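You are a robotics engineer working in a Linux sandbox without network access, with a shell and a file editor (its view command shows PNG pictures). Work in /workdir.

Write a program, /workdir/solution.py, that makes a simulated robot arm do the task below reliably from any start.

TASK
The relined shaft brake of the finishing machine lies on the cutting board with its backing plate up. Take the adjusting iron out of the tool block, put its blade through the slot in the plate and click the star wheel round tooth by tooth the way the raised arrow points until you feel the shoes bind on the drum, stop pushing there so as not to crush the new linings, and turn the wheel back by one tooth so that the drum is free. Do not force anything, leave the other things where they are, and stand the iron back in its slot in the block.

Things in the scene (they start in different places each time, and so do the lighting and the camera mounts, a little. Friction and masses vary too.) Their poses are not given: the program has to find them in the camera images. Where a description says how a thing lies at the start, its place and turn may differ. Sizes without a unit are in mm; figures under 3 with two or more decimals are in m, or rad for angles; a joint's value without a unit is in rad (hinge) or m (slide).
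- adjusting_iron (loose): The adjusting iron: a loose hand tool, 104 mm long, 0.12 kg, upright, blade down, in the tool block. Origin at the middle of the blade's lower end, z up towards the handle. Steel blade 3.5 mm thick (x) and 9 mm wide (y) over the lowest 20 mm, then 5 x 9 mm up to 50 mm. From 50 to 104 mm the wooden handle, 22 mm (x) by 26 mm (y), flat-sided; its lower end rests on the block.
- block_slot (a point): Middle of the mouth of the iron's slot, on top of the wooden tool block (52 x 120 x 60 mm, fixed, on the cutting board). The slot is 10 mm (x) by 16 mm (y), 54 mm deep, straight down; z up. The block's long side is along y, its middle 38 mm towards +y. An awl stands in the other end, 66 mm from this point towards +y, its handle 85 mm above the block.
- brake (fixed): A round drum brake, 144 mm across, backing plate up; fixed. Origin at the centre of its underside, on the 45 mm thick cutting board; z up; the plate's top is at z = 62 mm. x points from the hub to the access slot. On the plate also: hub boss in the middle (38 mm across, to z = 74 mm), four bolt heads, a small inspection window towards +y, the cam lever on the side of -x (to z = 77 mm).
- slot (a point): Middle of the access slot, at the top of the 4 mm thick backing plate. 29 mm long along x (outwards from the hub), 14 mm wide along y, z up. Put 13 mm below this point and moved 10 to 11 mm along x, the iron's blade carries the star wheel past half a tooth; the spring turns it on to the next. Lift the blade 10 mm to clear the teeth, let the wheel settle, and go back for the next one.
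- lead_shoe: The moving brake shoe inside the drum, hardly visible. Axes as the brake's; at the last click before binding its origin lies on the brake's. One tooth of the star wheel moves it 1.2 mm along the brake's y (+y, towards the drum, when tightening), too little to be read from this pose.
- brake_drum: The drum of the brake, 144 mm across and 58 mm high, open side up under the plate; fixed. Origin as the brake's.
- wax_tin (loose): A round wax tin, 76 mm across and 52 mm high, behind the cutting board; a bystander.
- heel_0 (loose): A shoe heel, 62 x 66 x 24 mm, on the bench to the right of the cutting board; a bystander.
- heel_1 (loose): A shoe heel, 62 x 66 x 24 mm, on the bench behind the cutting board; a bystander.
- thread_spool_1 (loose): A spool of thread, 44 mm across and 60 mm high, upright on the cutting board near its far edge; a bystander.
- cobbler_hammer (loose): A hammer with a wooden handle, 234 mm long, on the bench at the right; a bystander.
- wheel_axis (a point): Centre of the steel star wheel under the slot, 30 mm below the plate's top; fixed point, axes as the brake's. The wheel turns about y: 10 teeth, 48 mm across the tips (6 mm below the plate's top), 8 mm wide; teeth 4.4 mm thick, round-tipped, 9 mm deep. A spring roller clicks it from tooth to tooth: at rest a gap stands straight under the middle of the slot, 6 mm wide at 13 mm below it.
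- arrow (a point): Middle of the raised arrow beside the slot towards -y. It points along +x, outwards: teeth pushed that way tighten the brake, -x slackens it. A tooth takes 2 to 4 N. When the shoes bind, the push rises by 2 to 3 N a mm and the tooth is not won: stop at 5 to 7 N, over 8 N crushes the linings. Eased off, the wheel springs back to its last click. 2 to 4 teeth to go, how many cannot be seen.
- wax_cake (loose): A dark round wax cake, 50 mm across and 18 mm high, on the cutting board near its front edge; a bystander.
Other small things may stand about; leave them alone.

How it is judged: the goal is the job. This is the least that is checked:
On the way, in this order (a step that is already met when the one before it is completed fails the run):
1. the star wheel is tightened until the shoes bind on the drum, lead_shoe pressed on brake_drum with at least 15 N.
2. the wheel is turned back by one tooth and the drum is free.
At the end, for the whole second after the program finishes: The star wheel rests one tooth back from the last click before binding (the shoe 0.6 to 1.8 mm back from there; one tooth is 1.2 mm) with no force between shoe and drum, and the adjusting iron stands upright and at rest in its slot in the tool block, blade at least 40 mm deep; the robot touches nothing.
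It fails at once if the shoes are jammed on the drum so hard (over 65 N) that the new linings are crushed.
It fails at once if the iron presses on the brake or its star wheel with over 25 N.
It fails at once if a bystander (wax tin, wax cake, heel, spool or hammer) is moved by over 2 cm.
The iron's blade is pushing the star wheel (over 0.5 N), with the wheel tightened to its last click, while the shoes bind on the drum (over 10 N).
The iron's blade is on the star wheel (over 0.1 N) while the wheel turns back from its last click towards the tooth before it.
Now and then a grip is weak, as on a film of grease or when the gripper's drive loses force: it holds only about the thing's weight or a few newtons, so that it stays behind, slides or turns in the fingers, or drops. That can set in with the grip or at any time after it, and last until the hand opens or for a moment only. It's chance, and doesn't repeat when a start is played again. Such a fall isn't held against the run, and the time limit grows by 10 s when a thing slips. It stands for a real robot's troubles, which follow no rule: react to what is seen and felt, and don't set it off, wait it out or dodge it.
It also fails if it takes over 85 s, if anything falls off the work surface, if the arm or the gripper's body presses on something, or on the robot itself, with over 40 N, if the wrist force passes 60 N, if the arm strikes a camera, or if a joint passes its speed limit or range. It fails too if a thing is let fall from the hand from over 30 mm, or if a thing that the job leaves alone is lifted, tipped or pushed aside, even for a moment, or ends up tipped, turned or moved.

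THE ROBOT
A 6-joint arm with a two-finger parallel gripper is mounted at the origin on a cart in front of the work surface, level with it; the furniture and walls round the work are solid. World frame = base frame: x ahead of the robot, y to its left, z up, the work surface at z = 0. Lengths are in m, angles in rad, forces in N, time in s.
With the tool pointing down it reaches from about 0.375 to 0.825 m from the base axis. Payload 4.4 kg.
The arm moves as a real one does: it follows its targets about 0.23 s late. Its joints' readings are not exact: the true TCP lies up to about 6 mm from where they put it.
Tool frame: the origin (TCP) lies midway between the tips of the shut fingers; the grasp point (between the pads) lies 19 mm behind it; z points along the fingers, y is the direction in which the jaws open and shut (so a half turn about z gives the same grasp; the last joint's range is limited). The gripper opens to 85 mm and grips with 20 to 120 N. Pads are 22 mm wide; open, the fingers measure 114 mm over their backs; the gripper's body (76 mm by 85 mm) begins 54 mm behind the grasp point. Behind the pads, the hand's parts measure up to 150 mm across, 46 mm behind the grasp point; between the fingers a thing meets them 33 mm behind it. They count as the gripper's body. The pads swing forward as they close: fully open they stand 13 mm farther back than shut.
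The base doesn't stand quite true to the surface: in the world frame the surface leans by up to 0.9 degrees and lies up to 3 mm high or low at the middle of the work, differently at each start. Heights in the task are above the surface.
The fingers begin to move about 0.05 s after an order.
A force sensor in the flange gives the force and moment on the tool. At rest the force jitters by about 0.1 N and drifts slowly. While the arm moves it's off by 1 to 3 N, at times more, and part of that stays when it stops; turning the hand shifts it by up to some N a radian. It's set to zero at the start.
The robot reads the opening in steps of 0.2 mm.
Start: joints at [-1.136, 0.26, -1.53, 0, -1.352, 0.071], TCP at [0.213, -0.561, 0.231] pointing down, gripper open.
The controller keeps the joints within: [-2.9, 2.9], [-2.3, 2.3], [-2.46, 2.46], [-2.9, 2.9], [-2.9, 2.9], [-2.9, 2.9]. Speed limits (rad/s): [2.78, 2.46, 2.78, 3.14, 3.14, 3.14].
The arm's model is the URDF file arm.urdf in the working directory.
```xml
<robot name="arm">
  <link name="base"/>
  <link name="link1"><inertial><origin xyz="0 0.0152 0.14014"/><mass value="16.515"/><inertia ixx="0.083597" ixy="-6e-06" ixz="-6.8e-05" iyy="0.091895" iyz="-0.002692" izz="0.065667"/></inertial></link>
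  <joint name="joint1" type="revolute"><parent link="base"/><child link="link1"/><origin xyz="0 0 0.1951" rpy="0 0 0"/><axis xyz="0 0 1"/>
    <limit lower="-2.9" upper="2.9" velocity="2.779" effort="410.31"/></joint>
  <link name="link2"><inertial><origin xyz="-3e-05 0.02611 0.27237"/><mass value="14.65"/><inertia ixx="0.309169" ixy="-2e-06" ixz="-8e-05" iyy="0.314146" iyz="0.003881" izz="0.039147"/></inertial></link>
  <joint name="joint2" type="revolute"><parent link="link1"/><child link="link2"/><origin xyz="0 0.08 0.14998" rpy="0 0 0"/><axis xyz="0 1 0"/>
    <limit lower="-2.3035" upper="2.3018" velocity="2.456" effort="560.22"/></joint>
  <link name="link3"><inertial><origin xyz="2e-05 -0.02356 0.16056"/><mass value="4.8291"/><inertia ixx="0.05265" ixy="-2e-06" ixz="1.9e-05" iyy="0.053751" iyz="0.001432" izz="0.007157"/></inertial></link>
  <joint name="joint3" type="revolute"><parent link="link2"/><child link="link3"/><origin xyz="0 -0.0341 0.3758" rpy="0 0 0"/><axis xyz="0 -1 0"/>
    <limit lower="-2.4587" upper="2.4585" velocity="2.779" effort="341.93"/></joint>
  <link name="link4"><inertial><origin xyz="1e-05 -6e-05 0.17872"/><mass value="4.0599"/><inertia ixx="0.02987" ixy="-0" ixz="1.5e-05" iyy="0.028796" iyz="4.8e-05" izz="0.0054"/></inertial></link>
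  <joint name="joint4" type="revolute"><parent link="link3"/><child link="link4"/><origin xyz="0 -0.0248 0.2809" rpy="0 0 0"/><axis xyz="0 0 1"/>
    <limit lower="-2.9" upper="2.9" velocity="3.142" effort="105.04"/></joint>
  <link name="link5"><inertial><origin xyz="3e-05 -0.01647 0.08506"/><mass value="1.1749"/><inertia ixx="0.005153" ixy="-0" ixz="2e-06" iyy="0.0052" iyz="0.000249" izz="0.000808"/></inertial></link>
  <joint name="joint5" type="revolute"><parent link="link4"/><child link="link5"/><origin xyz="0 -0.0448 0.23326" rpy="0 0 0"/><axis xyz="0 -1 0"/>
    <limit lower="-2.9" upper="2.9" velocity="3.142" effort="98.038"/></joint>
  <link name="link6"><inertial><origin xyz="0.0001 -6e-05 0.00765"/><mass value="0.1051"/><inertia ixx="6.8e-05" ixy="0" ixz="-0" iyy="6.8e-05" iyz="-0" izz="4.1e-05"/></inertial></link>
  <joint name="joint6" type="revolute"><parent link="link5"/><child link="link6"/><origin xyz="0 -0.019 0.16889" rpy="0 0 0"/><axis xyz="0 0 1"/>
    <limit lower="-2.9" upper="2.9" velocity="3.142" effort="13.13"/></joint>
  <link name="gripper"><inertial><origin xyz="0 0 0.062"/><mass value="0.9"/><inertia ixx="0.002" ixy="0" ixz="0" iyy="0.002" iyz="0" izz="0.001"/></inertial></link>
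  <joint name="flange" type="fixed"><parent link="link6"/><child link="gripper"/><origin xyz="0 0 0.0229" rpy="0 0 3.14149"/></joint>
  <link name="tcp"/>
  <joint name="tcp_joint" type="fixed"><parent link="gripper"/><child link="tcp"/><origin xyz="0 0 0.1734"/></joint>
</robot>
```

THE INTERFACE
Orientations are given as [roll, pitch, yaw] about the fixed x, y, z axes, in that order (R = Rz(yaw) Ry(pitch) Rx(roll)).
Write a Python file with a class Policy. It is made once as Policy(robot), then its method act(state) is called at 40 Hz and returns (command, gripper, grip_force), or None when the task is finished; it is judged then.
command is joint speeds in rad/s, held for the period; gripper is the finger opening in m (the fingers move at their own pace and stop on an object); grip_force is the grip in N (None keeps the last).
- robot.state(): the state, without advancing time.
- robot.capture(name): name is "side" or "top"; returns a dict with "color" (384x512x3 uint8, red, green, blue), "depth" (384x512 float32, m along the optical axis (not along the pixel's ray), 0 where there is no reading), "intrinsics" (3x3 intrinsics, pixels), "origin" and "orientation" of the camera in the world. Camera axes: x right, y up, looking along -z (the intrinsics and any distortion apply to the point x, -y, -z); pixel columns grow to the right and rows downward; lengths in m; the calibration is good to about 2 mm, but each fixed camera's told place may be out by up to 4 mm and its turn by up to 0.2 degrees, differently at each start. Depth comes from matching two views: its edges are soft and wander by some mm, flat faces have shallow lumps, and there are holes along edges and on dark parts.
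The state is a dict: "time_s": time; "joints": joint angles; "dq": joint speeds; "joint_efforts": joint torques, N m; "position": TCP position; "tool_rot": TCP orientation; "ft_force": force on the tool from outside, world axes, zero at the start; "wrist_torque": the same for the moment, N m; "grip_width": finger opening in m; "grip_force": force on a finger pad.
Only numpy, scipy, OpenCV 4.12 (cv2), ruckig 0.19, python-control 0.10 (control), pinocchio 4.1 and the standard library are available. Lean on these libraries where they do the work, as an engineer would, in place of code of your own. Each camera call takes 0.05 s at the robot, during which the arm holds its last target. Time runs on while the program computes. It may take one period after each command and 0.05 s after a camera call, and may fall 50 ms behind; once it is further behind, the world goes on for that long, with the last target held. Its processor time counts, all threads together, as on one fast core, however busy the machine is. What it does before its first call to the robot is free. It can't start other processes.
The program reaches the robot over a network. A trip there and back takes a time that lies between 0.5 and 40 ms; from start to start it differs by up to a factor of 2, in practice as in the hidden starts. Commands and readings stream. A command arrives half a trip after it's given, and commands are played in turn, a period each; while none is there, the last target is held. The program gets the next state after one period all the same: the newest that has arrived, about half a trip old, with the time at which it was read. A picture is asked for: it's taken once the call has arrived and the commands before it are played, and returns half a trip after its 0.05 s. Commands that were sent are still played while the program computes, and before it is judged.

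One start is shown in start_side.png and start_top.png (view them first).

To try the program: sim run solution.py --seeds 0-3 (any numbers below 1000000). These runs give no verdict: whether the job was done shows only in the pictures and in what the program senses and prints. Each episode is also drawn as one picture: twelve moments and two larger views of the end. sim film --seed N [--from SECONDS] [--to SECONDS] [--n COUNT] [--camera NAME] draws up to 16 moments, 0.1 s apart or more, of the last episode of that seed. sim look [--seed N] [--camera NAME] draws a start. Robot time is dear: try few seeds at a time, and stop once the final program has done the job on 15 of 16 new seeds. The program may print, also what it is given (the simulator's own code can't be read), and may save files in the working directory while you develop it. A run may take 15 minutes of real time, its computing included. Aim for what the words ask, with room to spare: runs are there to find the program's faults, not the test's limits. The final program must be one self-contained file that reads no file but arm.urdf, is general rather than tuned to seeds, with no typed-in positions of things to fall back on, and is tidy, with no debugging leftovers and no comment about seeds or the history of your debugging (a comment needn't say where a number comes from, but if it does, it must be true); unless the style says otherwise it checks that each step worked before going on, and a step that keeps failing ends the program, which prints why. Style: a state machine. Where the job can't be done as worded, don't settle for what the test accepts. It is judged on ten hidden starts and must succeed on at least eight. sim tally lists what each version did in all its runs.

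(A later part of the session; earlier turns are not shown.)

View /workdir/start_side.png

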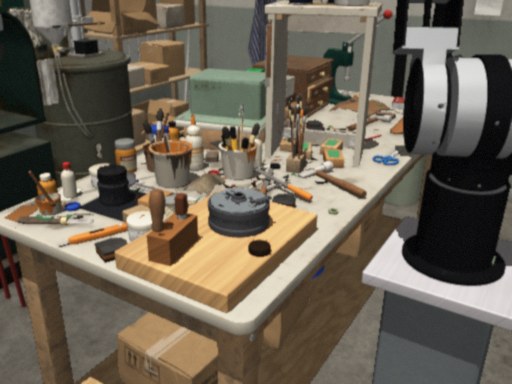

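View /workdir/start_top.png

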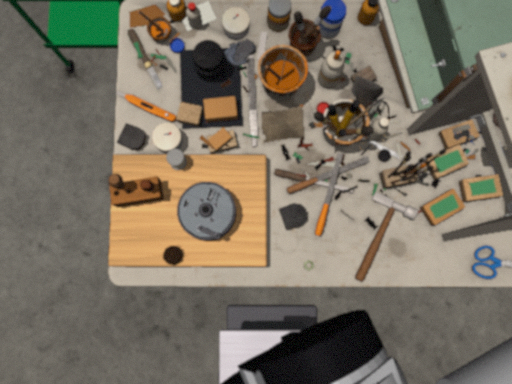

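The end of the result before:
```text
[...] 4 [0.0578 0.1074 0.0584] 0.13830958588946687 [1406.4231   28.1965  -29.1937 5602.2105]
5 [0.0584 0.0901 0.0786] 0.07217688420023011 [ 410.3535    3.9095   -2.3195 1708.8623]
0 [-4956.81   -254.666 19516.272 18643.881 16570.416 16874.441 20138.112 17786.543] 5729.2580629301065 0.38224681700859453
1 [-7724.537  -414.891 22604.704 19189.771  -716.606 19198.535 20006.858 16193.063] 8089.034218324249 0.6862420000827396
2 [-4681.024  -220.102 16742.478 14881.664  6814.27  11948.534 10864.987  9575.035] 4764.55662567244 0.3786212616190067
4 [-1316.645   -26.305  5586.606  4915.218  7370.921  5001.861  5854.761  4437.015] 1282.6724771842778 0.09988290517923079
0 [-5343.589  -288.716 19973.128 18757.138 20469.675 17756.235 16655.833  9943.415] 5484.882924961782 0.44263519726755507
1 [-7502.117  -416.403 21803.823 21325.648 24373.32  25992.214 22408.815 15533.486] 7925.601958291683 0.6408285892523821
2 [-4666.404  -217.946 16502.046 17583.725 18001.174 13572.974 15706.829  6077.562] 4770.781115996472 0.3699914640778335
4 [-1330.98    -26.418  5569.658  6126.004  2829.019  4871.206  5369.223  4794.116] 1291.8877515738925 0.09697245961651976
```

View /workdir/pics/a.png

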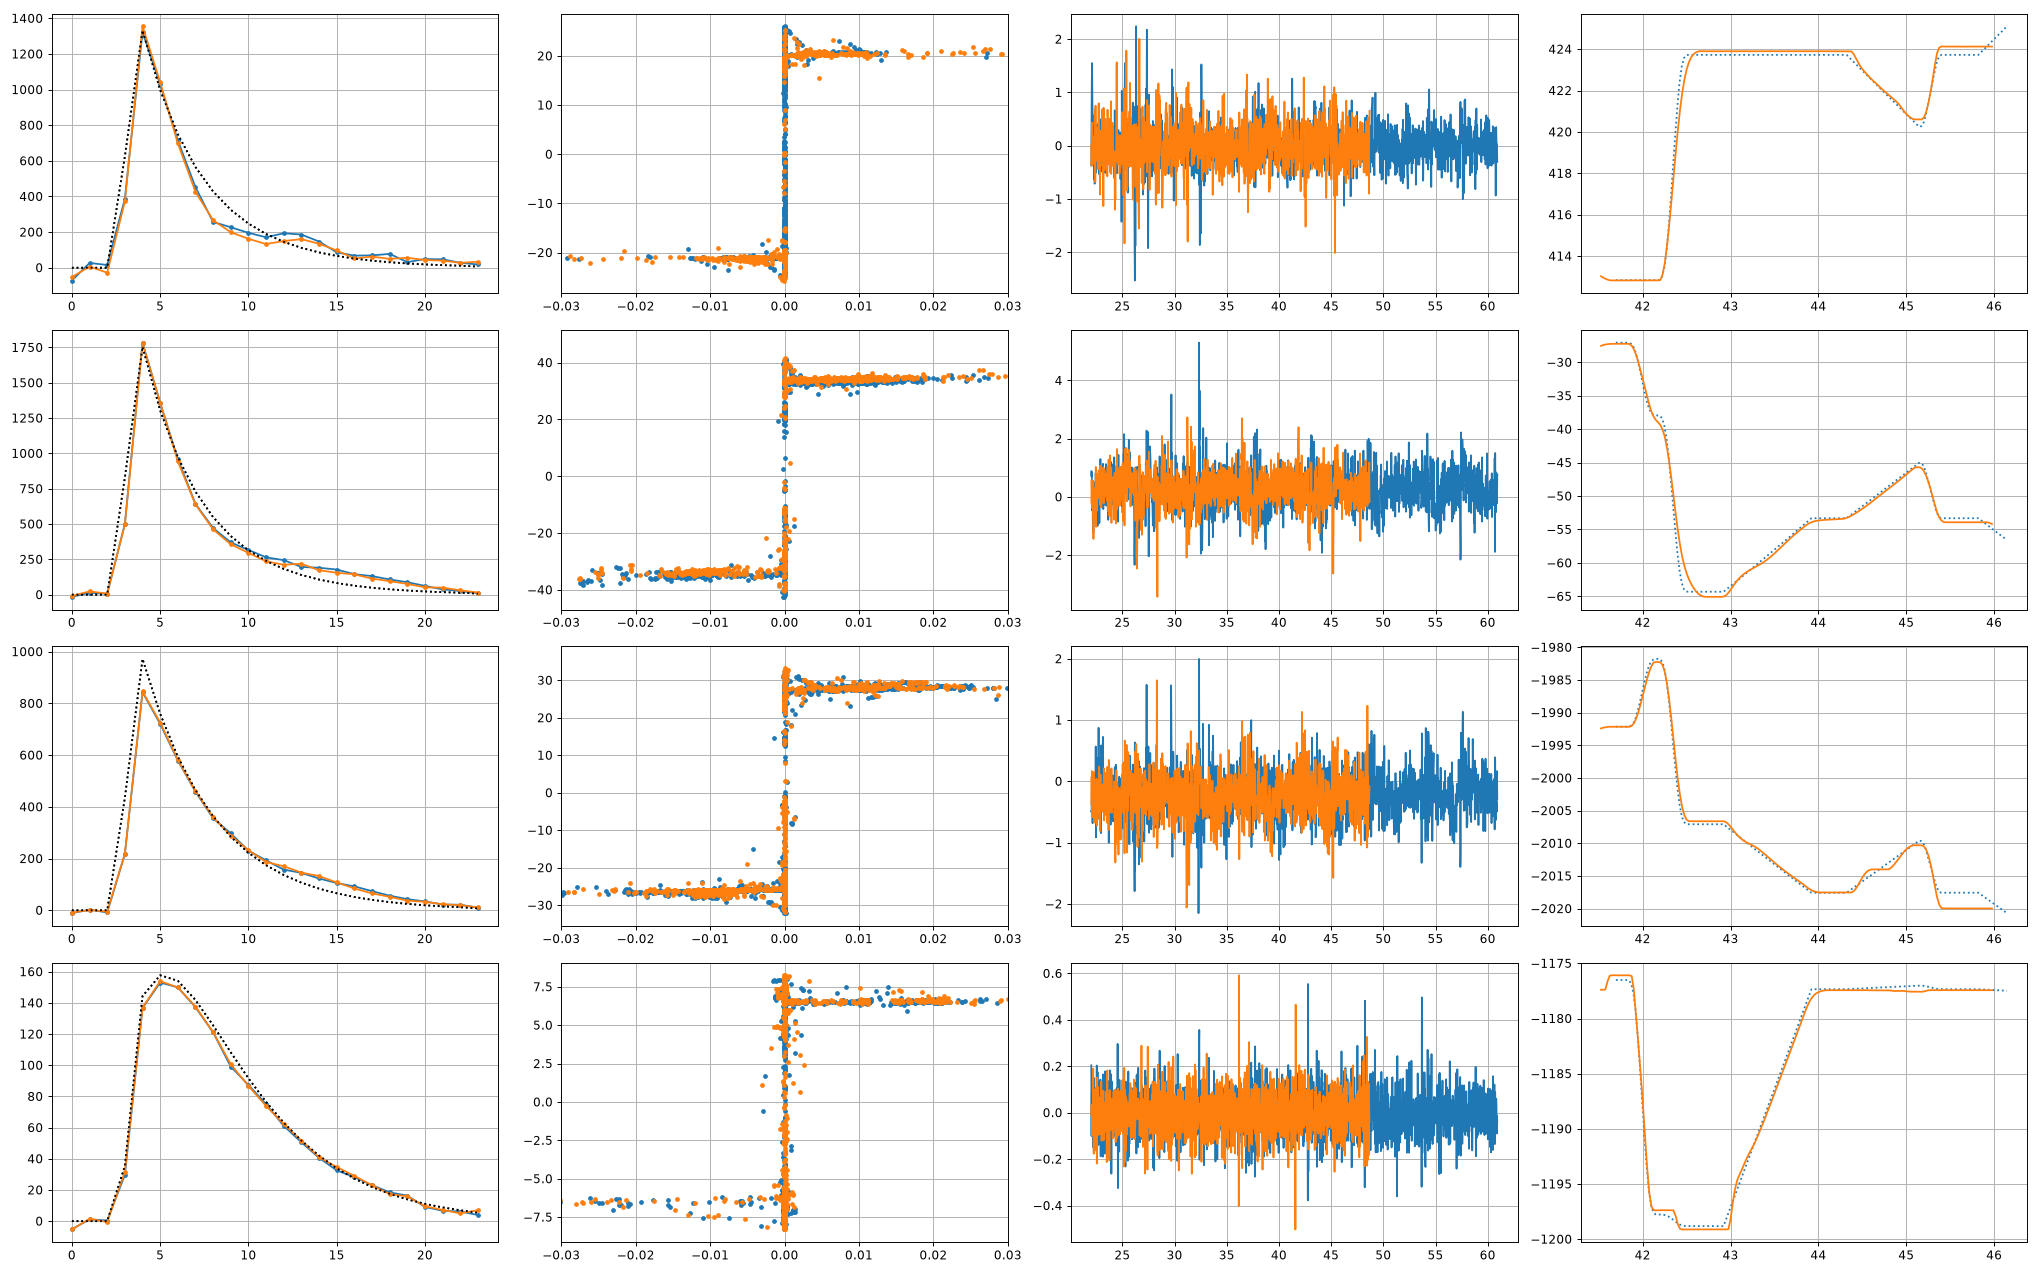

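```bash
cd /workdir; sed -i 's/bins=\[0,.25,.6,1,1.5,2.2,99\]/bins=[0,1.5,2.2,2.8,3.5,4.5,5.5,99]/;s/w=t>22/w=t>8.6/' idn3.py; python3 idn3.py 75063 66242
sed -i 's/460, 610, 320/450, 580, 260/; s/def command(self, goal, joints, speeds, torque, in_contact):/def command(self, goal, joints, speeds, torque, in_contact, dither=0, lean=1):/; s/self.sense \* self.FRICTION/lean * self.sense * self.FRICTION/; s/plan + self.shift)/plan + self.shift + dither * self.sense * self.FRICTION)/' src/2arm.py
cat > off3.py <<'E'
exec(open('src/0head.py').read()+open('src/2arm.py').read().replace('np.zeros(6)','0*joints'))
import matplotlib; matplotlib.use('Agg'); import matplotlib.pyplot as plt
S=Servo
C=np.array([(N,A,pk-A) for N in(4,5,6,8) for A in (.3,.5,.7) for pk in (1.2,1.35)]+[(4,0,1.)]*6);c=C.T[:,:,None]
v=np.concatenate([np.full(int(t/DT),x) for t,x in[(.5,-.01),(.3,0),(2.5,.0025),(1,0)]]);goal=np.cumsum(v)*DT
q=np.zeros((len(C),6));s=Servo(q.copy(),np.full(6,2.));dq,x1,x2,I,u,tau=(q.copy() for _ in range(6));h=.001;buf=deque([q.copy()]*59);O=[];V=[];rng=np.random.default_rng(0)
for k,g in enumerate(goal):
    on=v[k]>0;d=on*c[1]*np.sin(2*np.pi*(k-32)/c[0])/np.hypot(1,2*np.pi/c[0]/DT*S.DAMPING)
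    cm=s.command(g+0*q,q.copy(),dq+rng.normal(0,.001,6),tau*S.STIFFNESS+rng.normal(0,.08,6),0,d,c[2] if k>=32 else 1);O.append(q.copy());V.append(cm)
    for _ in range(25):
        u=u+cm*h;buf.append(u);x1+=h/.103*(buf.popleft()-x1);d2=(x1-x2)/.062;x2+=h*d2;I+=4*h*(x2-q);tau=x2-q+S.DAMPING*(d2-dq)+I
        f=S.FRICTION*(1+.26*np.exp(-(dq/.0015)**2));w=dq+h*(tau-S.VISCOUS*dq)/S.INERTIA
        dq=np.sign(w)*np.maximum(abs(w)-h*f/S.INERTIA,0);q=q+h*dq
O=np.array(O);V=np.array(V);fig,ax=plt.subplots(5,6,figsize=(24,15))
for i,a in enumerate(ax.ravel()): a.plot(np.arange(len(goal))+7,goal*1e3,'k:');a.plot(O[:,i,[0,1,2,4]]*1e3);a.set_title(str(C[i].round(2))+str(abs(V[60:120,i,:3]).max().round(2)))
plt.tight_layout();plt.savefig('pics/a.png',dpi=80)
E
python3 off3.py
```

View /workdir/pics/a.png

```text
0 [-5864.594  -318.679 18485.417 20093.536 23691.108 17293.618 15909.62  16484.212  9238.409] 5661.046877104524 0.4554734178963867
1 [-7892.76   -460.721 23049.179 22286.552 30224.418 16286.465 16106.625 13366.078 21172.903] 7983.690983845825 0.8457591400184746
2 [-4790.898  -217.938 16954.611 10661.578 22053.354 12199.896 11495.003  9291.431 10291.586] 4637.180522069622 0.44182195188824525
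4 [-1317.511   -26.048  4948.198  5444.397  4377.409  7421.148  2169.164  2505.108  1477.528] 1296.5995749303834 0.12120987009811239
0 [-5980.298  -343.676 19248.257  9719.412  7043.283 15891.74   9205.193  7407.372 12857.603] 5678.153826109417 0.5219267428347328
1 [-7768.373  -463.83  23921.146 17858.983 20230.794 14795.16  15764.999 15897.912 16736.151] 7740.704851606606 0.8643332736111061
2 [-4897.194  -217.624 16885.503  9324.546  4002.901  7638.685  8190.954  6998.585  6890.271] 4603.969215513608 0.4834746537446385
4 [-1320.488   -25.231  4686.215  3840.344  3931.786  4521.852  2757.059  1806.423  2219.977] 1310.6384016407194 0.13139124297701424
```

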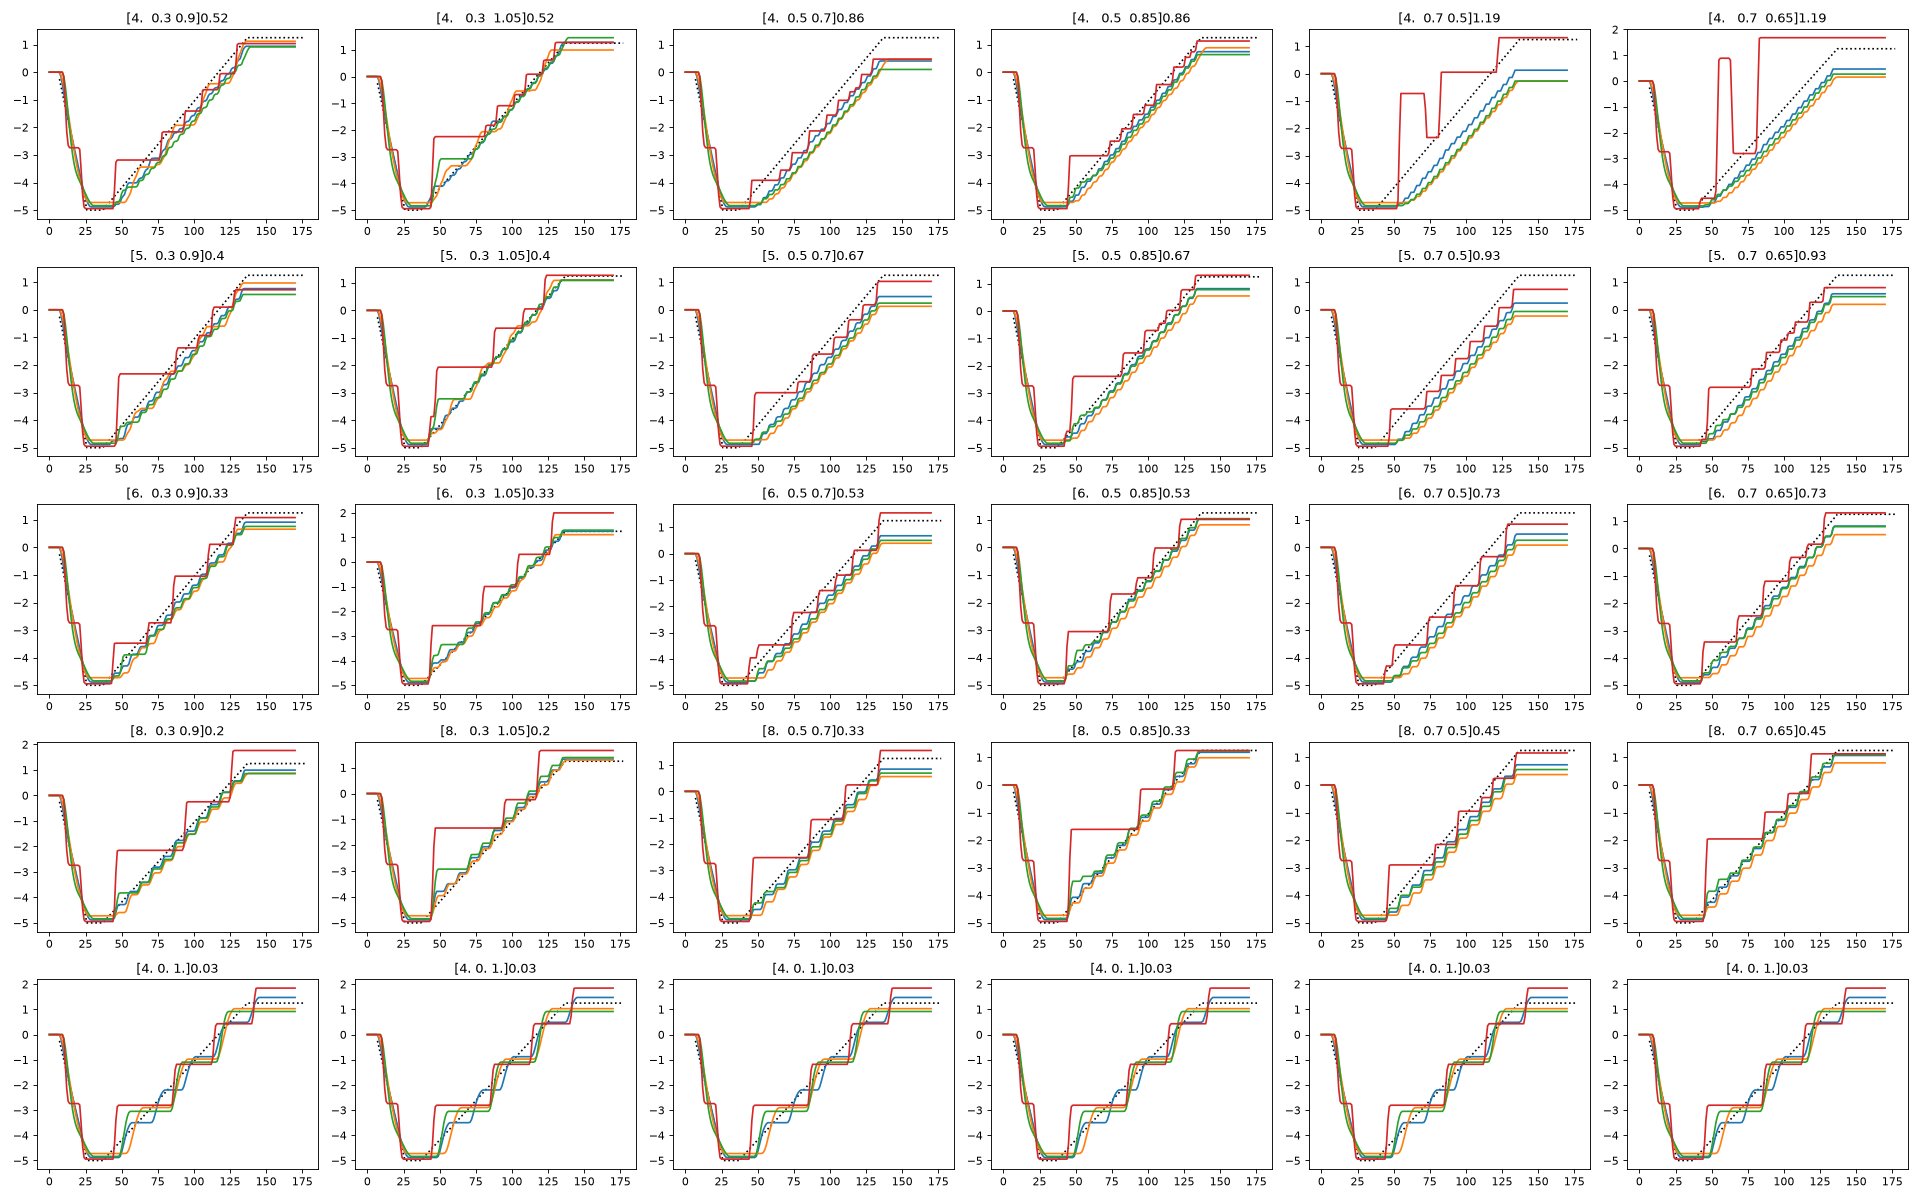

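```bash
cd /workdir; cat > src/2arm.py <<'E'


# ------------------------------------------------------------------------------- arm

class Servo:
    """Turns joint goals into speed commands, making up for the drives' lag and friction.

    Each drive acts like a PID loop behind a delay and two first-order lags. Left to itself
    it sticks for millimetres at each reversal, so the effort that a motion needs is fed
    forward as a shift of the target. For creeping, a small 8 Hz dither breaks the slips
    into tiny steps. The drives' figures are fitted to recorded motions. Efforts are kept
    as angles: torque over stiffness.
    """

    STIFFNESS = np.array([6100, 7900, 4900, 1400, 1380, 390.0])
    DAMPING = np.array([450, 580, 260, 28, 28, 2]) / STIFFNESS
    INERTIA = np.array([20, 62, 19, 0.75, 0.75, 0.08]) / STIFFNESS
    VISCOUS = np.array([20, 47, 33, 2.5, 2.5, 0.2]) / STIFFNESS
    FRICTION = np.array([20.6, 33.8, 26.5, 6.4, 6.4, 0.72]) / STIFFNESS
    INTEGRAL_RATE = 4.0
    LAG = 1 - np.exp(-DT / np.array([0.103, 0.063]))
    DELAY_STEPS = 4
    SMOOTHING = 0.45
    DITHER_RATE = 2 * np.pi * 8
    DITHER = 0.47 * FRICTION / np.hypot(1, DITHER_RATE * DAMPING)

    def __init__(self, joints, speed_limit):
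        self.step_limit = speed_limit * DT
        self.goal = self.target = self.lagged = joints
        self.stages = [joints] * 3
        self.plan = deque([joints] * 8, maxlen=8)  # where the joints are meant to be
        self.setpoint = deque([joints] * 8, maxlen=8)  # the targets after the lags
        self.sense = np.zeros(6)  # the way each joint leans on its friction, -1 to 1
        self.friction, self.trim, self.shift, self.integral = np.zeros((4, 6))
        self.phase = 0.0

    def command(self, goal, driven, creeping, joints, speeds, torque, in_contact):
        """Joint speeds towards `goal`; joints that are not `driven` rest on their friction."""
        error = self.plan[-self.DELAY_STEPS] - joints
        integral = self.predict_integral(joints, speeds, torque / self.STIFFNESS, error, in_contact)

        self.stages = self.smoothed(self.stages, goal)
        plan, ahead = self.stages[-1], self.smoothed(self.stages, 2 * goal - self.goal)[-1]
        speed = (plan - self.plan[-1]) / DT
        acceleration = ((ahead - plan) / DT - speed) / DT

        self.sense = driven * np.clip(self.sense + (goal - self.goal) / 0.17e-3, -1, 1)
        self.friction += 0.6 * ((0.85 if creeping else 1.0) * self.sense * self.FRICTION - self.friction)
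        self.trim += 0.35 * (0.5 * np.clip(error, -4e-3, 4e-3) - self.trim)
        effort = self.friction + self.trim + self.VISCOUS * speed + self.INERTIA * acceleration
        self.shift += 0.3 * (effort - integral - self.shift)
        self.phase = self.phase + self.DITHER_RATE * DT if creeping else 0.0
        self.goal = goal
        self.plan.append(plan)
        return self.lead(plan + self.shift + self.sense * self.DITHER * np.sin(self.phase))

    def halt(self, joints):
        """Drop the rest of the plan, so that friction stops the arm at once."""
        self.goal, self.stages = joints, [joints] * 3
        self.plan[-1] = joints
        self.sense[:] = self.friction[:] = 0

    def smoothed(self, stages, value):
        """A chain of low-pass stages, one step later."""
        result = []
        for stage in stages:
            value = stage + self.SMOOTHING * (value - stage)
            result.append(value)
        return result

    def predict_integral(self, joints, speeds, effort, error, in_contact):
        """The drives' integral terms by the time the next command acts; they pause in contact."""
        n = self.DELAY_STEPS
        gain = 0.0 if in_contact else self.INTEGRAL_RATE * DT
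        stretch = self.setpoint[-n] - joints
        stretch_rate = (self.setpoint[1 - n] - self.setpoint[-1 - n]) / (2 * DT) - speeds
        self.integral += gain * stretch
        self.integral += 0.55 * (effort - stretch - self.DAMPING * stretch_rate - self.integral)
        return self.integral + gain * sum(self.setpoint[-i] - self.plan[-i] + error for i in range(1, n))

    def lead(self, setpoint):
        """The speeds that bring the lagged targets to `setpoint`, or towards it."""
        first, second = self.LAG
        lagged = self.setpoint[-1] + (setpoint - self.setpoint[-1]) / second
        target = self.lagged + (lagged - self.lagged) / first
        step = np.clip(target - self.target, -self.step_limit, self.step_limit)
        self.target = self.target + step
        self.lagged = self.lagged + first * (self.target - self.lagged)
        self.setpoint.append(self.setpoint[-1] + second * (self.lagged - self.setpoint[-1]))
        return step / DT


def progress(length, speed, acceleration):
    """The share of a jerk-limited move that is done after each period."""
    move = InputParameter(1)
    move.current_position, move.target_position = [0.0], [max(length, 1e-5)]
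    move.max_velocity, move.max_acceleration, move.max_jerk = [speed], [acceleration], [10 * acceleration]
    path = Trajectory(1)
    Ruckig(1).calculate(move, path)
    for time in np.arange(DT, path.duration + DT, DT):
        yield path.at_time(min(time, path.duration))[0][0] / move.target_position[0]


def wrap(angle, period=2 * np.pi):
    return (angle + period / 2) % period - period / 2


class Arm:
    """Moves a point of the downward hand (the TCP or the blade's tip) and feels the force on it.

    Motions are generators that yield once a period.
    """

    def __init__(self):
        self.model = pin.buildModelFromUrdf("arm.urdf")
        self.data = self.model.createData()
        self.tcp = self.model.getFrameId("tcp")
        self.offset = np.zeros(3)  # the point, in the tool frame
        self.driven = np.ones(6, bool)
        self.creeping = False
        self.loads = deque(maxlen=20)
        self.zero = None
        self.reading = self.servo = self.joints = self.goal = self.yaw = None

    def read(self, reading):
        self.reading = reading
        if self.servo is None:
            self.joints = np.array(reading["joints"])
            self.servo = Servo(self.joints, 0.8 * self.model.velocityLimit)
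            self.goal, self.yaw = self.point, reading["tool_rot"][2]
        # The moment tells a sideways force on the blade with far less noise than the force does.
        moment = reading["wrist_torque"]
        self.loads.append(np.array([-moment[1] / SENSOR_TO_BLADE, moment[0] / SENSOR_TO_BLADE,
                                    reading["ft_force"][2]]))

    def command(self):
        self.joints = self.solve()
        joints = np.asarray(self.reading["joints"])
        torque = self.reading["joint_efforts"] - pin.computeGeneralizedGravity(self.model, self.data, joints)
        in_contact = self.zero is not None and np.linalg.norm(self.force) > 4.5
        return self.servo.command(self.joints, self.driven, self.creeping,
                                  joints, self.reading["dq"], torque, in_contact)

    def pose(self, joints):
        pin.framesForwardKinematics(self.model, self.data, np.asarray(joints))
        return self.data.oMf[self.tcp].copy()

    def solve(self):
        """Joint angles for the goal; with the wrist held, for its position alone."""
        joints, n = self.joints.copy(), self.driven.sum()
        rotation = pin.rpy.rpyToMatrix(np.pi, 0.0, self.yaw)
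        for _ in range(2):
            pose = self.pose(joints)
            miss = np.r_[self.goal - pose.act(self.offset), pin.log3(rotation @ pose.rotation.T)]
            jacobian = pin.computeFrameJacobian(self.model, self.data, joints, self.tcp, pin.LOCAL_WORLD_ALIGNED)
            jacobian[:3] -= pin.skew(pose.rotation @ self.offset) @ jacobian[3:]
            joints[:n] += np.linalg.solve(jacobian[:n, :n], miss[:n])
        return joints

    @property
    def point(self):
        return self.pose(self.reading["joints"]).act(self.offset)

    @property
    def force(self):
        return self.loads[-1] - self.zero

    def tare(self, sideways=True):
        """Take the recent load as zero: the vertical part, and the sideways part if asked."""
        mean = np.mean(list(self.loads)[-6:], axis=0)
        self.zero = mean if sideways else np.r_[self.zero[:2], mean[2]]

    def shift_point(self, shift):
        """Guide another point of the hand, `shift` (in the world) from the present one."""
        self.offset = self.offset + self.pose(self.joints).rotation.T @ shift
        self.goal = self.goal + shift

    def guide_tcp(self):
        self.shift_point(-self.pose(self.joints).rotation @ self.offset)

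    def hold_wrist(self, held):
        """The light wrist joints move in jerks, so fine work is done without them."""
        if held and self.driven[3]:
            self.joints = np.r_[self.joints[:3], self.reading["joints"][3:]]
        self.driven[3:] = not held

    def halt(self):
        self.joints = np.array(self.reading["joints"])
        self.goal = self.point
        self.creeping = False
        self.servo.halt(self.joints)

    def wait(self, seconds, until=None):
        """Hold the goal; stops short and returns True if `until` comes true."""
        for _ in range(round(seconds / DT)):
            if until and until():
                self.halt()
                return True
            yield
        return False

    def move(self, goal, speed, yaw=None, until=None, settle=0.2, creep=False):
        """Move straight to the goal; stops short and returns True if `until` comes true."""
        start, start_yaw = self.goal, self.yaw
        turn = 0.0 if yaw is None else wrap(yaw - start_yaw)
        length = max(np.linalg.norm(goal - start), 0.2 * abs(turn))
        self.creeping = creep
        for share in progress(length, speed, np.clip(4 * speed, 0.15, 1.2)):
            if until and until():
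                self.halt()
                return True
            self.goal, self.yaw = start + share * (goal - start), start_yaw + share * turn
            yield
        self.creeping = False
        return (yield from self.wait(settle, until))

    def swing(self, goal, yaw):
        """Pull in and swing round the base to the goal, inside the furniture beside the work."""
        start = np.r_[self.goal[:2] * SWING_RADIUS / np.hypot(*self.goal[:2]), SWING_HEIGHT]
        yield from self.move(start, 0.4, settle=0)
        first, last = (np.array([np.arctan2(p[1], p[0]), heading, np.hypot(p[0], p[1]), p[2]])
                       for p, heading in ((start, self.yaw), (goal, yaw)))
        for share in progress(np.abs(last - first)[:2].max(), 1.8, 3.2):
            bearing, self.yaw, radius, z = first + (last - first) * share ** np.array([1, 1, 3, 3])
            self.goal = np.array([radius * np.cos(bearing), radius * np.sin(bearing), z])
            yield
E
python3 - <<'E'
s=open('src/0head.py').read()
s=s.rstrip()+'''
HANDLE_WIDTH = 22 * MM
BLADE_LENGTH = 50 * MM
BLOCK_PLAY = 2.5 * MM  # of the blade along x, from the middle of the block's slot to its wall
SLOT_PLAY = np.array([12.75, 2.5]) * MM  # the same in the plate's slot, along x and y

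# Heights of the blade's tip over the plate.
CARRY_Z = 18 * MM
CLEAR_Z = -3.2 * MM  # within the plate, above the teeth
WORK_Z = -13 * MM
ROOT_Z = -15 * MM  # bottom of the gap between two teeth

# Motions.
SWING_RADIUS = 0.42
SWING_HEIGHT = 0.27
HOVER_HEIGHT = 110 * MM  # of the TCP over the block
GRASP_HEIGHT = 15 * MM
STROKE = 11.2 * MM
BIND_REACH = 2.3 * MM  # the shoes bind within this travel after the blade meets the tooth
CREEP_SPEED = 1.3 * MM
TOUCH_SPEED = 5 * MM

# Hand and forces.
OPEN_WIDTH = 60 * MM
GRIP_FORCE = 80.0
LIGHT_GRIP = 20.0
SENSOR_TO_BLADE = 0.25
WALL_FORCE = 0.6
TOUCH_FORCE = 2.2
TOOTH_FORCE = 1.2
BIND_FORCE = 5.2

'''
open('src/0head.py','w').write(s)
E
cat > src/3job.py <<'E'


# ------------------------------------------------------------------------------- job

class State(Enum):
    LOOK = auto()
    APPROACH = auto()
    GRASP = auto()
    DRAW = auto()
    FIND_PLATE = auto()
    ENTER_SLOT = auto()
    MEASURE_SLOT = auto()
    ENGAGE = auto()
    TIGHTEN = auto()
    BACK_OFF = auto()
    REGRIP = auto()
    STOW = auto()
    RELEASE = auto()
    DONE = auto()
    FAILED = auto()


class Policy:
    """The state machine. Each state is a generator method that returns the next state."""

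    def __init__(self, robot):
        self.robot = robot
        self.arm = Arm()
        self.opening, self.grip = OPEN_WIDTH, LIGHT_GRIP
        self.state = State.LOOK
        self.machine = self.run()
        self.setbacks = Counter()
        self.clicks = 0
        self.adjusted = False

    def act(self, state):
        self.arm.read(state)
        next(self.machine, None)
        if self.state in (State.DONE, State.FAILED):
            return None
        return self.arm.command(), self.opening, self.grip

    def run(self):
        while self.state not in (State.DONE, State.FAILED):
            self.state = yield from getattr(self, self.state.name.lower())()

    def retry(self, reason, then):
        print(self.arm.reading["time_s"], self.state.name, reason)
        return State.FAILED

    def resisted(self, direction, force):
        """A test for a force against a motion in the given direction."""
        return lambda: -self.arm.force @ direction > force

    def bumped(self, sideways, vertical=4.0):
        return lambda: np.hypot(*self.arm.force[:2]) > sideways or abs(self.arm.force[2]) > vertical

    def touch(self, direction, reach, force):
        """Feel along a direction; returns the point of contact, or None."""
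        met = yield from self.arm.move(self.arm.goal + reach * direction, TOUCH_SPEED,
                                       until=self.resisted(direction, force))
        return self.arm.point if met else None

    def look(self):
        slots = find_slots(View([self.robot.capture("top") for _ in range(4)]))
        yield
        if slots is None:
            return self.retry("the block and the brake are not both in sight", State.LOOK)
        self.block, self.slot = slots
        self.hand_turn = np.pi / 2
        return State.APPROACH

    def approach(self):
        yield from self.arm.swing(self.block.world(HOVER_HEIGHT * Z), self.block.yaw + self.hand_turn)
        self.grasp_point = self.block.world(GRASP_HEIGHT * Z)
        self.grasp_point[2] += (BOARD_HEIGHT + BLOCK_SIZE[2] - self.block.origin[2]) / 2
        return State.GRASP

    def grasp(self):
        arm, across = self.arm, self.block.axes @ X
        yield from arm.move(self.grasp_point, 0.15, settle=0.2)
        self.opening = 46 * MM
        yield from arm.wait(0.3)
        arm.tare()
        arm.hold_wrist(True)
        while self.opening > HANDLE_WIDTH - 3 * MM:
            push, slack = arm.force @ across, arm.reading["grip_width"] - HANDLE_WIDTH
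            if abs(push) > 1.2 and slack > 0.5 * MM:
                self.opening = arm.reading["grip_width"] + MM
                yield from arm.move(arm.goal + np.sign(push) * (slack / 2 + MM) * across, 0.02)
            self.opening -= 0.016 * DT
            yield
        self.opening, self.grip = 0.0, GRIP_FORCE
        yield from arm.wait(0.2)
        arm.shift_point((GRASP_HEIGHT + BLADE_LENGTH) * -Z)
        return State.DRAW

    def draw(self):
        arm, across = self.arm, self.block.axes @ X
        mouth = arm.point + BLADE_LENGTH * Z
        yield from arm.move(arm.goal + 3 * MM * Z, 0.02, settle=0.25)
        side = -np.sign(arm.force @ across)
        wall = yield from self.touch(side * across, 2 * BLOCK_PLAY + 2 * MM, WALL_FORCE)
        if wall is None:
            return self.retry("no wall", State.GRASP)
        mouth += ((wall - mouth) @ across - side * BLOCK_PLAY) * across
        self.slot.origin += mouth - self.block.origin
        self.block.origin = mouth
        yield from arm.move(np.r_[mouth[:2], arm.goal[2]], 0.02, settle=0)
        arm.hold_wrist(False)
        if (yield from arm.move(np.r_[mouth[:2], self.slot.origin[2] + CARRY_Z], 0.1, until=self.bumped(10, 10), settle=.35)):
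            return self.retry("stuck", State.GRASP)
        return State.FIND_PLATE

    def find_plate(self):
        arm, slot = self.arm, self.slot
        beside = 15 * MM * Y
        yield from arm.move(slot.world(beside + CARRY_Z * Z), 0.18, slot.yaw + self.hand_turn, settle=0)
        yield from arm.move(slot.world(beside + 8 * MM * Z), 0.03, settle=0.4)
        arm.tare()
        plate = yield from self.touch(-Z, 15 * MM, TOUCH_FORCE)
        if plate is None:
            return self.retry("no plate", State.STOW)
        slot.origin[2] = plate[2]
        return State.ENTER_SLOT

    def enter_slot(self):
        arm, slot = self.arm, self.slot
        for aside in np.array([0, 3, -3, 6, -6]) * MM:
            yield from arm.move(np.r_[arm.goal[:2], slot.origin[2] + 2.5 * MM], 0.03, settle=0.05)
            yield from arm.move(slot.world([0, aside, 2.5 * MM]), 0.05, settle=0.3)
            arm.tare()
            if not (yield from arm.move(slot.world([0, aside, CLEAR_Z]), TOUCH_SPEED, until=self.resisted(-Z, TOUCH_FORCE), settle=0.3)):
                return State.MEASURE_SLOT
        return self.retry("no slot", State.STOW)

    def measure_slot(self):
        arm, slot = self.arm, self.slot
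        arm.hold_wrist(True)
        for axis in (1, 0):
            along, start, walls = slot.axes[:, axis], arm.goal, []
            for side in (1, -1):
                near = (start + max(SLOT_PLAY[axis] - 6 * MM, 0) * along if side > 0
                        else start + (walls[0] - 2 * SLOT_PLAY[axis] + 2 * MM) * along)
                yield from arm.move(near, 0.04, settle=0.15)
                wall = yield from self.touch(side * along, (12 if axis == 0 else 6) * MM, WALL_FORCE)
                if wall is None:
                    return self.retry("no wall", State.REGRIP)
                walls.append((wall - start) @ along)
            slot.origin += ((start - slot.origin) @ along + np.mean(walls)) * along
            yield from arm.move(slot.world(CLEAR_Z * Z), 0.04, settle=0.1)
        return State.ENGAGE

    def engage(self):
        arm, slot = self.arm, self.slot
        yield from arm.move(np.r_[arm.goal[:2], slot.origin[2] + CLEAR_Z], 0.04, settle=0.1)
        if (yield from arm.move(slot.world(CLEAR_Z * Z), 0.04, until=self.bumped(1.5), settle=0.25)):
            return self.retry("caught", State.REGRIP)
        arm.tare(sideways=False)
        if (yield from arm.move(slot.world(WORK_Z * Z), 0.01, until=self.bumped(2.5, 2.5))):
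            return self.retry("blocked", State.REGRIP)
        return State.TIGHTEN

    def tighten(self):
        arm, slot = self.arm, self.slot
        out = slot.axes @ X
        binds = self.resisted(out, BIND_FORCE)
        met = []
        def past():
            x = slot.local(arm.point)[0]
            if not met and self.resisted(out, TOOTH_FORCE)():
                met.append(x)
            return binds() or (met and x > met[0] + BIND_REACH)
        if not (yield from arm.move(slot.world([7 * MM, 0, WORK_Z]), CREEP_SPEED, until=past, creep=True)):
            return self.retry("no tooth", State.REGRIP)
        if binds():
            yield from arm.wait(0.25)
            return State.BACK_OFF
        if (yield from arm.move(slot.world([STROKE, 0, WORK_Z]), 0.008, until=self.resisted(out, 4), settle=0.3)):
            return self.retry("hard", State.REGRIP)
        self.clicks += 1
        return State.ENGAGE

    def back_off(self):
        arm, slot = self.arm, self.slot
        if (yield from arm.move(slot.world([-STROKE, 0, WORK_Z]), 0.006, until=self.resisted(slot.axes @ -X, 6), settle=0.4)):
            return self.retry("hard", State.REGRIP)
        return State.STOW

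    def stow(self):
        arm, block = self.arm, self.block
        height = self.slot.origin[2] + CARRY_Z
        yield from arm.move(np.r_[arm.goal[:2], self.slot.origin[2] + 2 * MM], 0.04, settle=0.1)
        arm.hold_wrist(False)
        yield from arm.move(np.r_[arm.goal[:2], height], 0.08, settle=0)
        yield from arm.move(np.r_[block.origin[:2], height], 0.18, block.yaw + self.hand_turn, settle=0)
        yield from arm.move(block.world(3 * MM * Z), 0.05, settle=0.35)
        arm.tare()
        if (yield from self.touch(-Z, 6 * MM, TOUCH_FORCE)) is not None:
            return self.retry("mouth", State.STOW)
        if (yield from arm.move(block.world((3 * MM - BLADE_LENGTH) * Z), 0.03, until=self.bumped(5), settle=.3)):
            return self.retry("jam", State.STOW)
        arm.tare(sideways=False)
        if (yield from self.touch(-Z, 6 * MM, TOUCH_FORCE)) is None:
            return self.retry("no seat", State.STOW)
        return State.RELEASE

    def release(self):
        arm = self.arm
        self.opening, self.grip = OPEN_WIDTH, LIGHT_GRIP
        yield from arm.wait(0.5)
        arm.guide_tcp()
        yield from arm.move(arm.goal + (HOVER_HEIGHT - GRASP_HEIGHT) * Z, 0.2, settle=.3)
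        return State.DONE
E
cat > dev_tail.py <<'E'

import pickle as _pk, os as _os
_P=Policy
class _R:
    def __init__(s,r,o): s.r=r;s.o=o
    def capture(s,n):
        c=s.r.capture(n);s.o.shots.append((s.o.state.name,n,c,s.o.arm.point,s.o.arm.reading));return c
class Policy(_P):
    def __init__(s,r):
        super().__init__(_R(r,s));s.log=[];s.shots=[];s.last=None;s.ev=[];s.frames=[]
    def inject(s,st,out): return out
    def save(s):
        k=int(abs([c for c in s.shots if c[1]=='top'][0][2]['origin'][0])*1e7)%100000
        _pk.dump(dict(log=s.log,shots=s.shots,frames=s.frames,block=(s.block.origin,s.block.yaw),slot=(s.slot.origin,s.slot.yaw)),open(f'data/log{k}.pkl','wb'));return k
    def act(s,st):
        out=super().act(st)
        if out is not None: out=s.inject(st,out)
        a=s.arm
        s.log.append(dict(st,position=a.point,ref=a.goal.copy(),q=a.servo.target.copy(),goal=a.joints.copy(),tag=s.state.name,w=s.opening,F=a.force if a.zero is not None else np.zeros(3)))
        if s.state!=s.last:
            s.last=s.state;s.t_in=st['time_s']
            if getattr(s,'slot',None) is not None: s.frames.append((s.state.name,s.block.origin.copy(),s.slot.origin.copy()))
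            print(f"{s.state.name[:6]}@{st['time_s']:.1f}",end=' ')
            if EXTRA and s.state.name in('LOOK','DRAW','FIND_PLATE','DONE','FAILED'): [s.robot.capture('side') for _ in range(2)]
        weak=s.opening==0 and st['grip_force']<40 and s.state.name!='GRASP'
        if weak!=getattr(s,'_w',False): print(f"[weak={weak} {st['time_s']:.2f} {st['grip_force']:.1f}]",end=' ')
        s._w=weak
        if out is None:
            pk={}
            for l in s.log: pk[l['tag'][:6]]=max(pk.get(l['tag'][:6],0),round(float(np.linalg.norm(l['F'])),1))
            push=max([-l['F']@s.slot.axes[:,0] for l in s.log if l['tag'] in('TIGHTEN','BACK_OFF')]+[0])
            f=[x for x in s.frames if x[0]=='FIND_PLATE']
            print('\nkey',s.save(),'clicks',s.clicks,'bind',round(push,2),'slot err',f and ((s.slot.origin-f[0][2])@s.slot.axes*1e3).round(1),'yaws',np.degrees([s.block.yaw,s.slot.yaw]).round(),'\n',pk)
        return out
E
cat > mk.sh <<'E'
cat src/0head.py src/1vision.py src/2arm.py src/3job.py > solution.py
(cat solution.py; echo "EXTRA=${1:-0}"; cat dev_tail.py) > dev.py
E
sh mk.sh 1; sim run dev.py --seeds 2-5
```

```text
seed 2: stopped at 7.71 s: the program stopped with an error, or used up its computing time (7.71 s)
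  peaks (forces smoothed over 0.04 s; joint_speed as a share of its limit): {'wrist_N': 14.76, 'joint_speed': 0.42}
  printed:
    Traceback (most recent call last):
      File "/workdir/dev.py", line 667, in act
        out=super().act(st)
      File "/workdir/dev.py", line 474, in act
        next(self.machine, None)
        ~~~~^^^^^^^^^^^^^^^^^^^^
      File "/workdir/dev.py", line 481, in run
        self.state = yield from getattr(self, self.state.name.lower())()
                     ^^^^^^^^^^^^^^^^^^^^^^^^^^^^^^^^^^^^^^^^^^^^^^^^^^^
      File "/workdir/dev.py", line 537, in draw
        yield from arm.move(arm.goal + 3 * MM * Z, 0.02, settle=0.25)
      File "/workdir/dev.py", line 418, in move
        for share in progress(length, speed, np.clip(4 * speed, 0.15, 1.2)):
                     ~~~~~~~~^^^^^^^^^^^^^^^^^^^^^^^^^^^^^^^^^^^^^^^^^^^^^^
      File "/workdir/dev.py", line 309, in progress
        Ruckig(1).calculate(move, path)
        ~~~~~~~~~~~~~~~~~~~^^^^^^^^^^^^
    ruckig.RuckigError: 
    [ruckig] error in step 1, dof: 0 input: 
    inp.current_position = [0]
    inp.current_velocity = [0]
    inp.current_acceleration = [0]
    inp.target_position = [0.003000000000000003]
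    inp.target_velocity = [0]
    inp.target_acceleration = [0]
    inp.max_velocity = [0.02]
    inp.max_acceleration = [0.15]
    inp.max_jerk = [1.5]
    inp.max_position = [inf]
    inp.min_position = [-inf]
    
    LOOK@0.0 APPROA@0.4 GRASP@3.5 
seed 3: stopped at 7.38 s: the program stopped with an error, or used up its computing time (7.38 s)
  peaks (forces smoothed over 0.04 s; joint_speed as a share of its limit): {'wrist_N': 17.09, 'joint_speed': 0.44}
  printed:
    Traceback (most recent call last):
      File "/workdir/dev.py", line 667, in act
        out=super().act(st)
      File "/workdir/dev.py", line 474, in act
        next(self.machine, None)
        ~~~~^^^^^^^^^^^^^^^^^^^^
      File "/workdir/dev.py", line 481, in run
        self.state = yield from getattr(self, self.state.name.lower())()
                     ^^^^^^^^^^^^^^^^^^^^^^^^^^^^^^^^^^^^^^^^^^^^^^^^^^^
      File "/workdir/dev.py", line 537, in draw
        yield from arm.move(arm.goal + 3 * MM * Z, 0.02, settle=0.25)
      File "/workdir/dev.py", line 418, in move
        for share in progress(length, speed, np.clip(4 * speed, 0.15, 1.2)):
                     ~~~~~~~~^^^^^^^^^^^^^^^^^^^^^^^^^^^^^^^^^^^^^^^^^^^^^^
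      File "/workdir/dev.py", line 309, in progress
        Ruckig(1).calculate(move, path)
        ~~~~~~~~~~~~~~~~~~~^^^^^^^^^^^^
    ruckig.RuckigError: 
    [ruckig] error in step 1, dof: 0 input: 
    inp.current_position = [0]
    inp.current_velocity = [0]
    inp.current_acceleration = [0]
    inp.target_position = [0.003000000000000003]
    inp.target_velocity = [0]
    inp.target_acceleration = [0]
    inp.max_velocity = [0.02]
    inp.max_acceleration = [0.15]
    inp.max_jerk = [1.5]
    inp.max_position = [inf]
    inp.min_position = [-inf]
    
    LOOK@0.0 APPROA@0.4 GRASP@3.4 
seed 4: stopped at 6.89 s: the program stopped with an error, or used up its computing time (6.89 s)
  peaks (forces smoothed over 0.04 s; joint_speed as a share of its limit): {'wrist_N': 13.43, 'joint_speed': 0.43}
  printed:
    Traceback (most recent call last):
      File "/workdir/dev.py", line 667, in act
        out=super().act(st)
      File "/workdir/dev.py", line 474, in act
        next(self.machine, None)
        ~~~~^^^^^^^^^^^^^^^^^^^^
      File "/workdir/dev.py", line 481, in run
        self.state = yield from getattr(self, self.state.name.lower())()
                     ^^^^^^^^^^^^^^^^^^^^^^^^^^^^^^^^^^^^^^^^^^^^^^^^^^^
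      File "/workdir/dev.py", line 537, in draw
        yield from arm.move(arm.goal + 3 * MM * Z, 0.02, settle=0.25)
      File "/workdir/dev.py", line 418, in move
        for share in progress(length, speed, np.clip(4 * speed, 0.15, 1.2)):
                     ~~~~~~~~^^^^^^^^^^^^^^^^^^^^^^^^^^^^^^^^^^^^^^^^^^^^^^
      File "/workdir/dev.py", line 309, in progress
        Ruckig(1).calculate(move, path)
        ~~~~~~~~~~~~~~~~~~~^^^^^^^^^^^^
    ruckig.RuckigError: 
    [ruckig] error in step 1, dof: 0 input: 
    inp.current_position = [0]
    inp.current_velocity = [0]
    inp.current_acceleration = [0]
    inp.target_position = [0.003000000000000003]
    inp.target_velocity = [0]
    inp.target_acceleration = [0]
    inp.max_velocity = [0.02]
    inp.max_acceleration = [0.15]
    inp.max_jerk = [1.5]
    inp.max_position = [inf]
    inp.min_position = [-inf]
    
    LOOK@0.0 APPROA@0.4 GRASP@3.5 
seed 5: stopped at 7.06 s: the program stopped with an error, or used up its computing time (7.06 s)
  peaks (forces smoothed over 0.04 s; joint_speed as a share of its limit): {'wrist_N': 25.69, 'joint_speed': 0.42}
  printed:
    Traceback (most recent call last):
      File "/workdir/dev.py", line 667, in act
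        out=super().act(st)
      File "/workdir/dev.py", line 474, in act
        next(self.machine, None)
        ~~~~^^^^^^^^^^^^^^^^^^^^
      File "/workdir/dev.py", line 481, in run
        self.state = yield from getattr(self, self.state.name.lower())()
                     ^^^^^^^^^^^^^^^^^^^^^^^^^^^^^^^^^^^^^^^^^^^^^^^^^^^
      File "/workdir/dev.py", line 537, in draw
        yield from arm.move(arm.goal + 3 * MM * Z, 0.02, settle=0.25)
      File "/workdir/dev.py", line 418, in move
        for share in progress(length, speed, np.clip(4 * speed, 0.15, 1.2)):
                     ~~~~~~~~^^^^^^^^^^^^^^^^^^^^^^^^^^^^^^^^^^^^^^^^^^^^^^
      File "/workdir/dev.py", line 309, in progress
        Ruckig(1).calculate(move, path)
        ~~~~~~~~~~~~~~~~~~~^^^^^^^^^^^^
    ruckig.RuckigError: 
    [ruckig] error in step 1, dof: 0 input: 
    inp.current_position = [0]
    inp.current_velocity = [0]
    inp.current_acceleration = [0]
    inp.target_position = [0.003000000000000003]
    inp.target_velocity = [0]
    inp.target_acceleration = [0]
    inp.max_velocity = [0.02]
    inp.max_acceleration = [0.15]
    inp.max_jerk = [1.5]
    inp.max_position = [inf]
    inp.min_position = [-inf]
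    
    LOOK@0.0 APPROA@0.4 GRASP@3.7 
seed 2 drawn, picture: /workdir/pics/film_14_2.png
seed 3 drawn, picture: /workdir/pics/film_14_3.png
seed 4 drawn, picture: /workdir/pics/film_14_4.png
seed 5 drawn, picture: /workdir/pics/film_14_5.png
4 run
```

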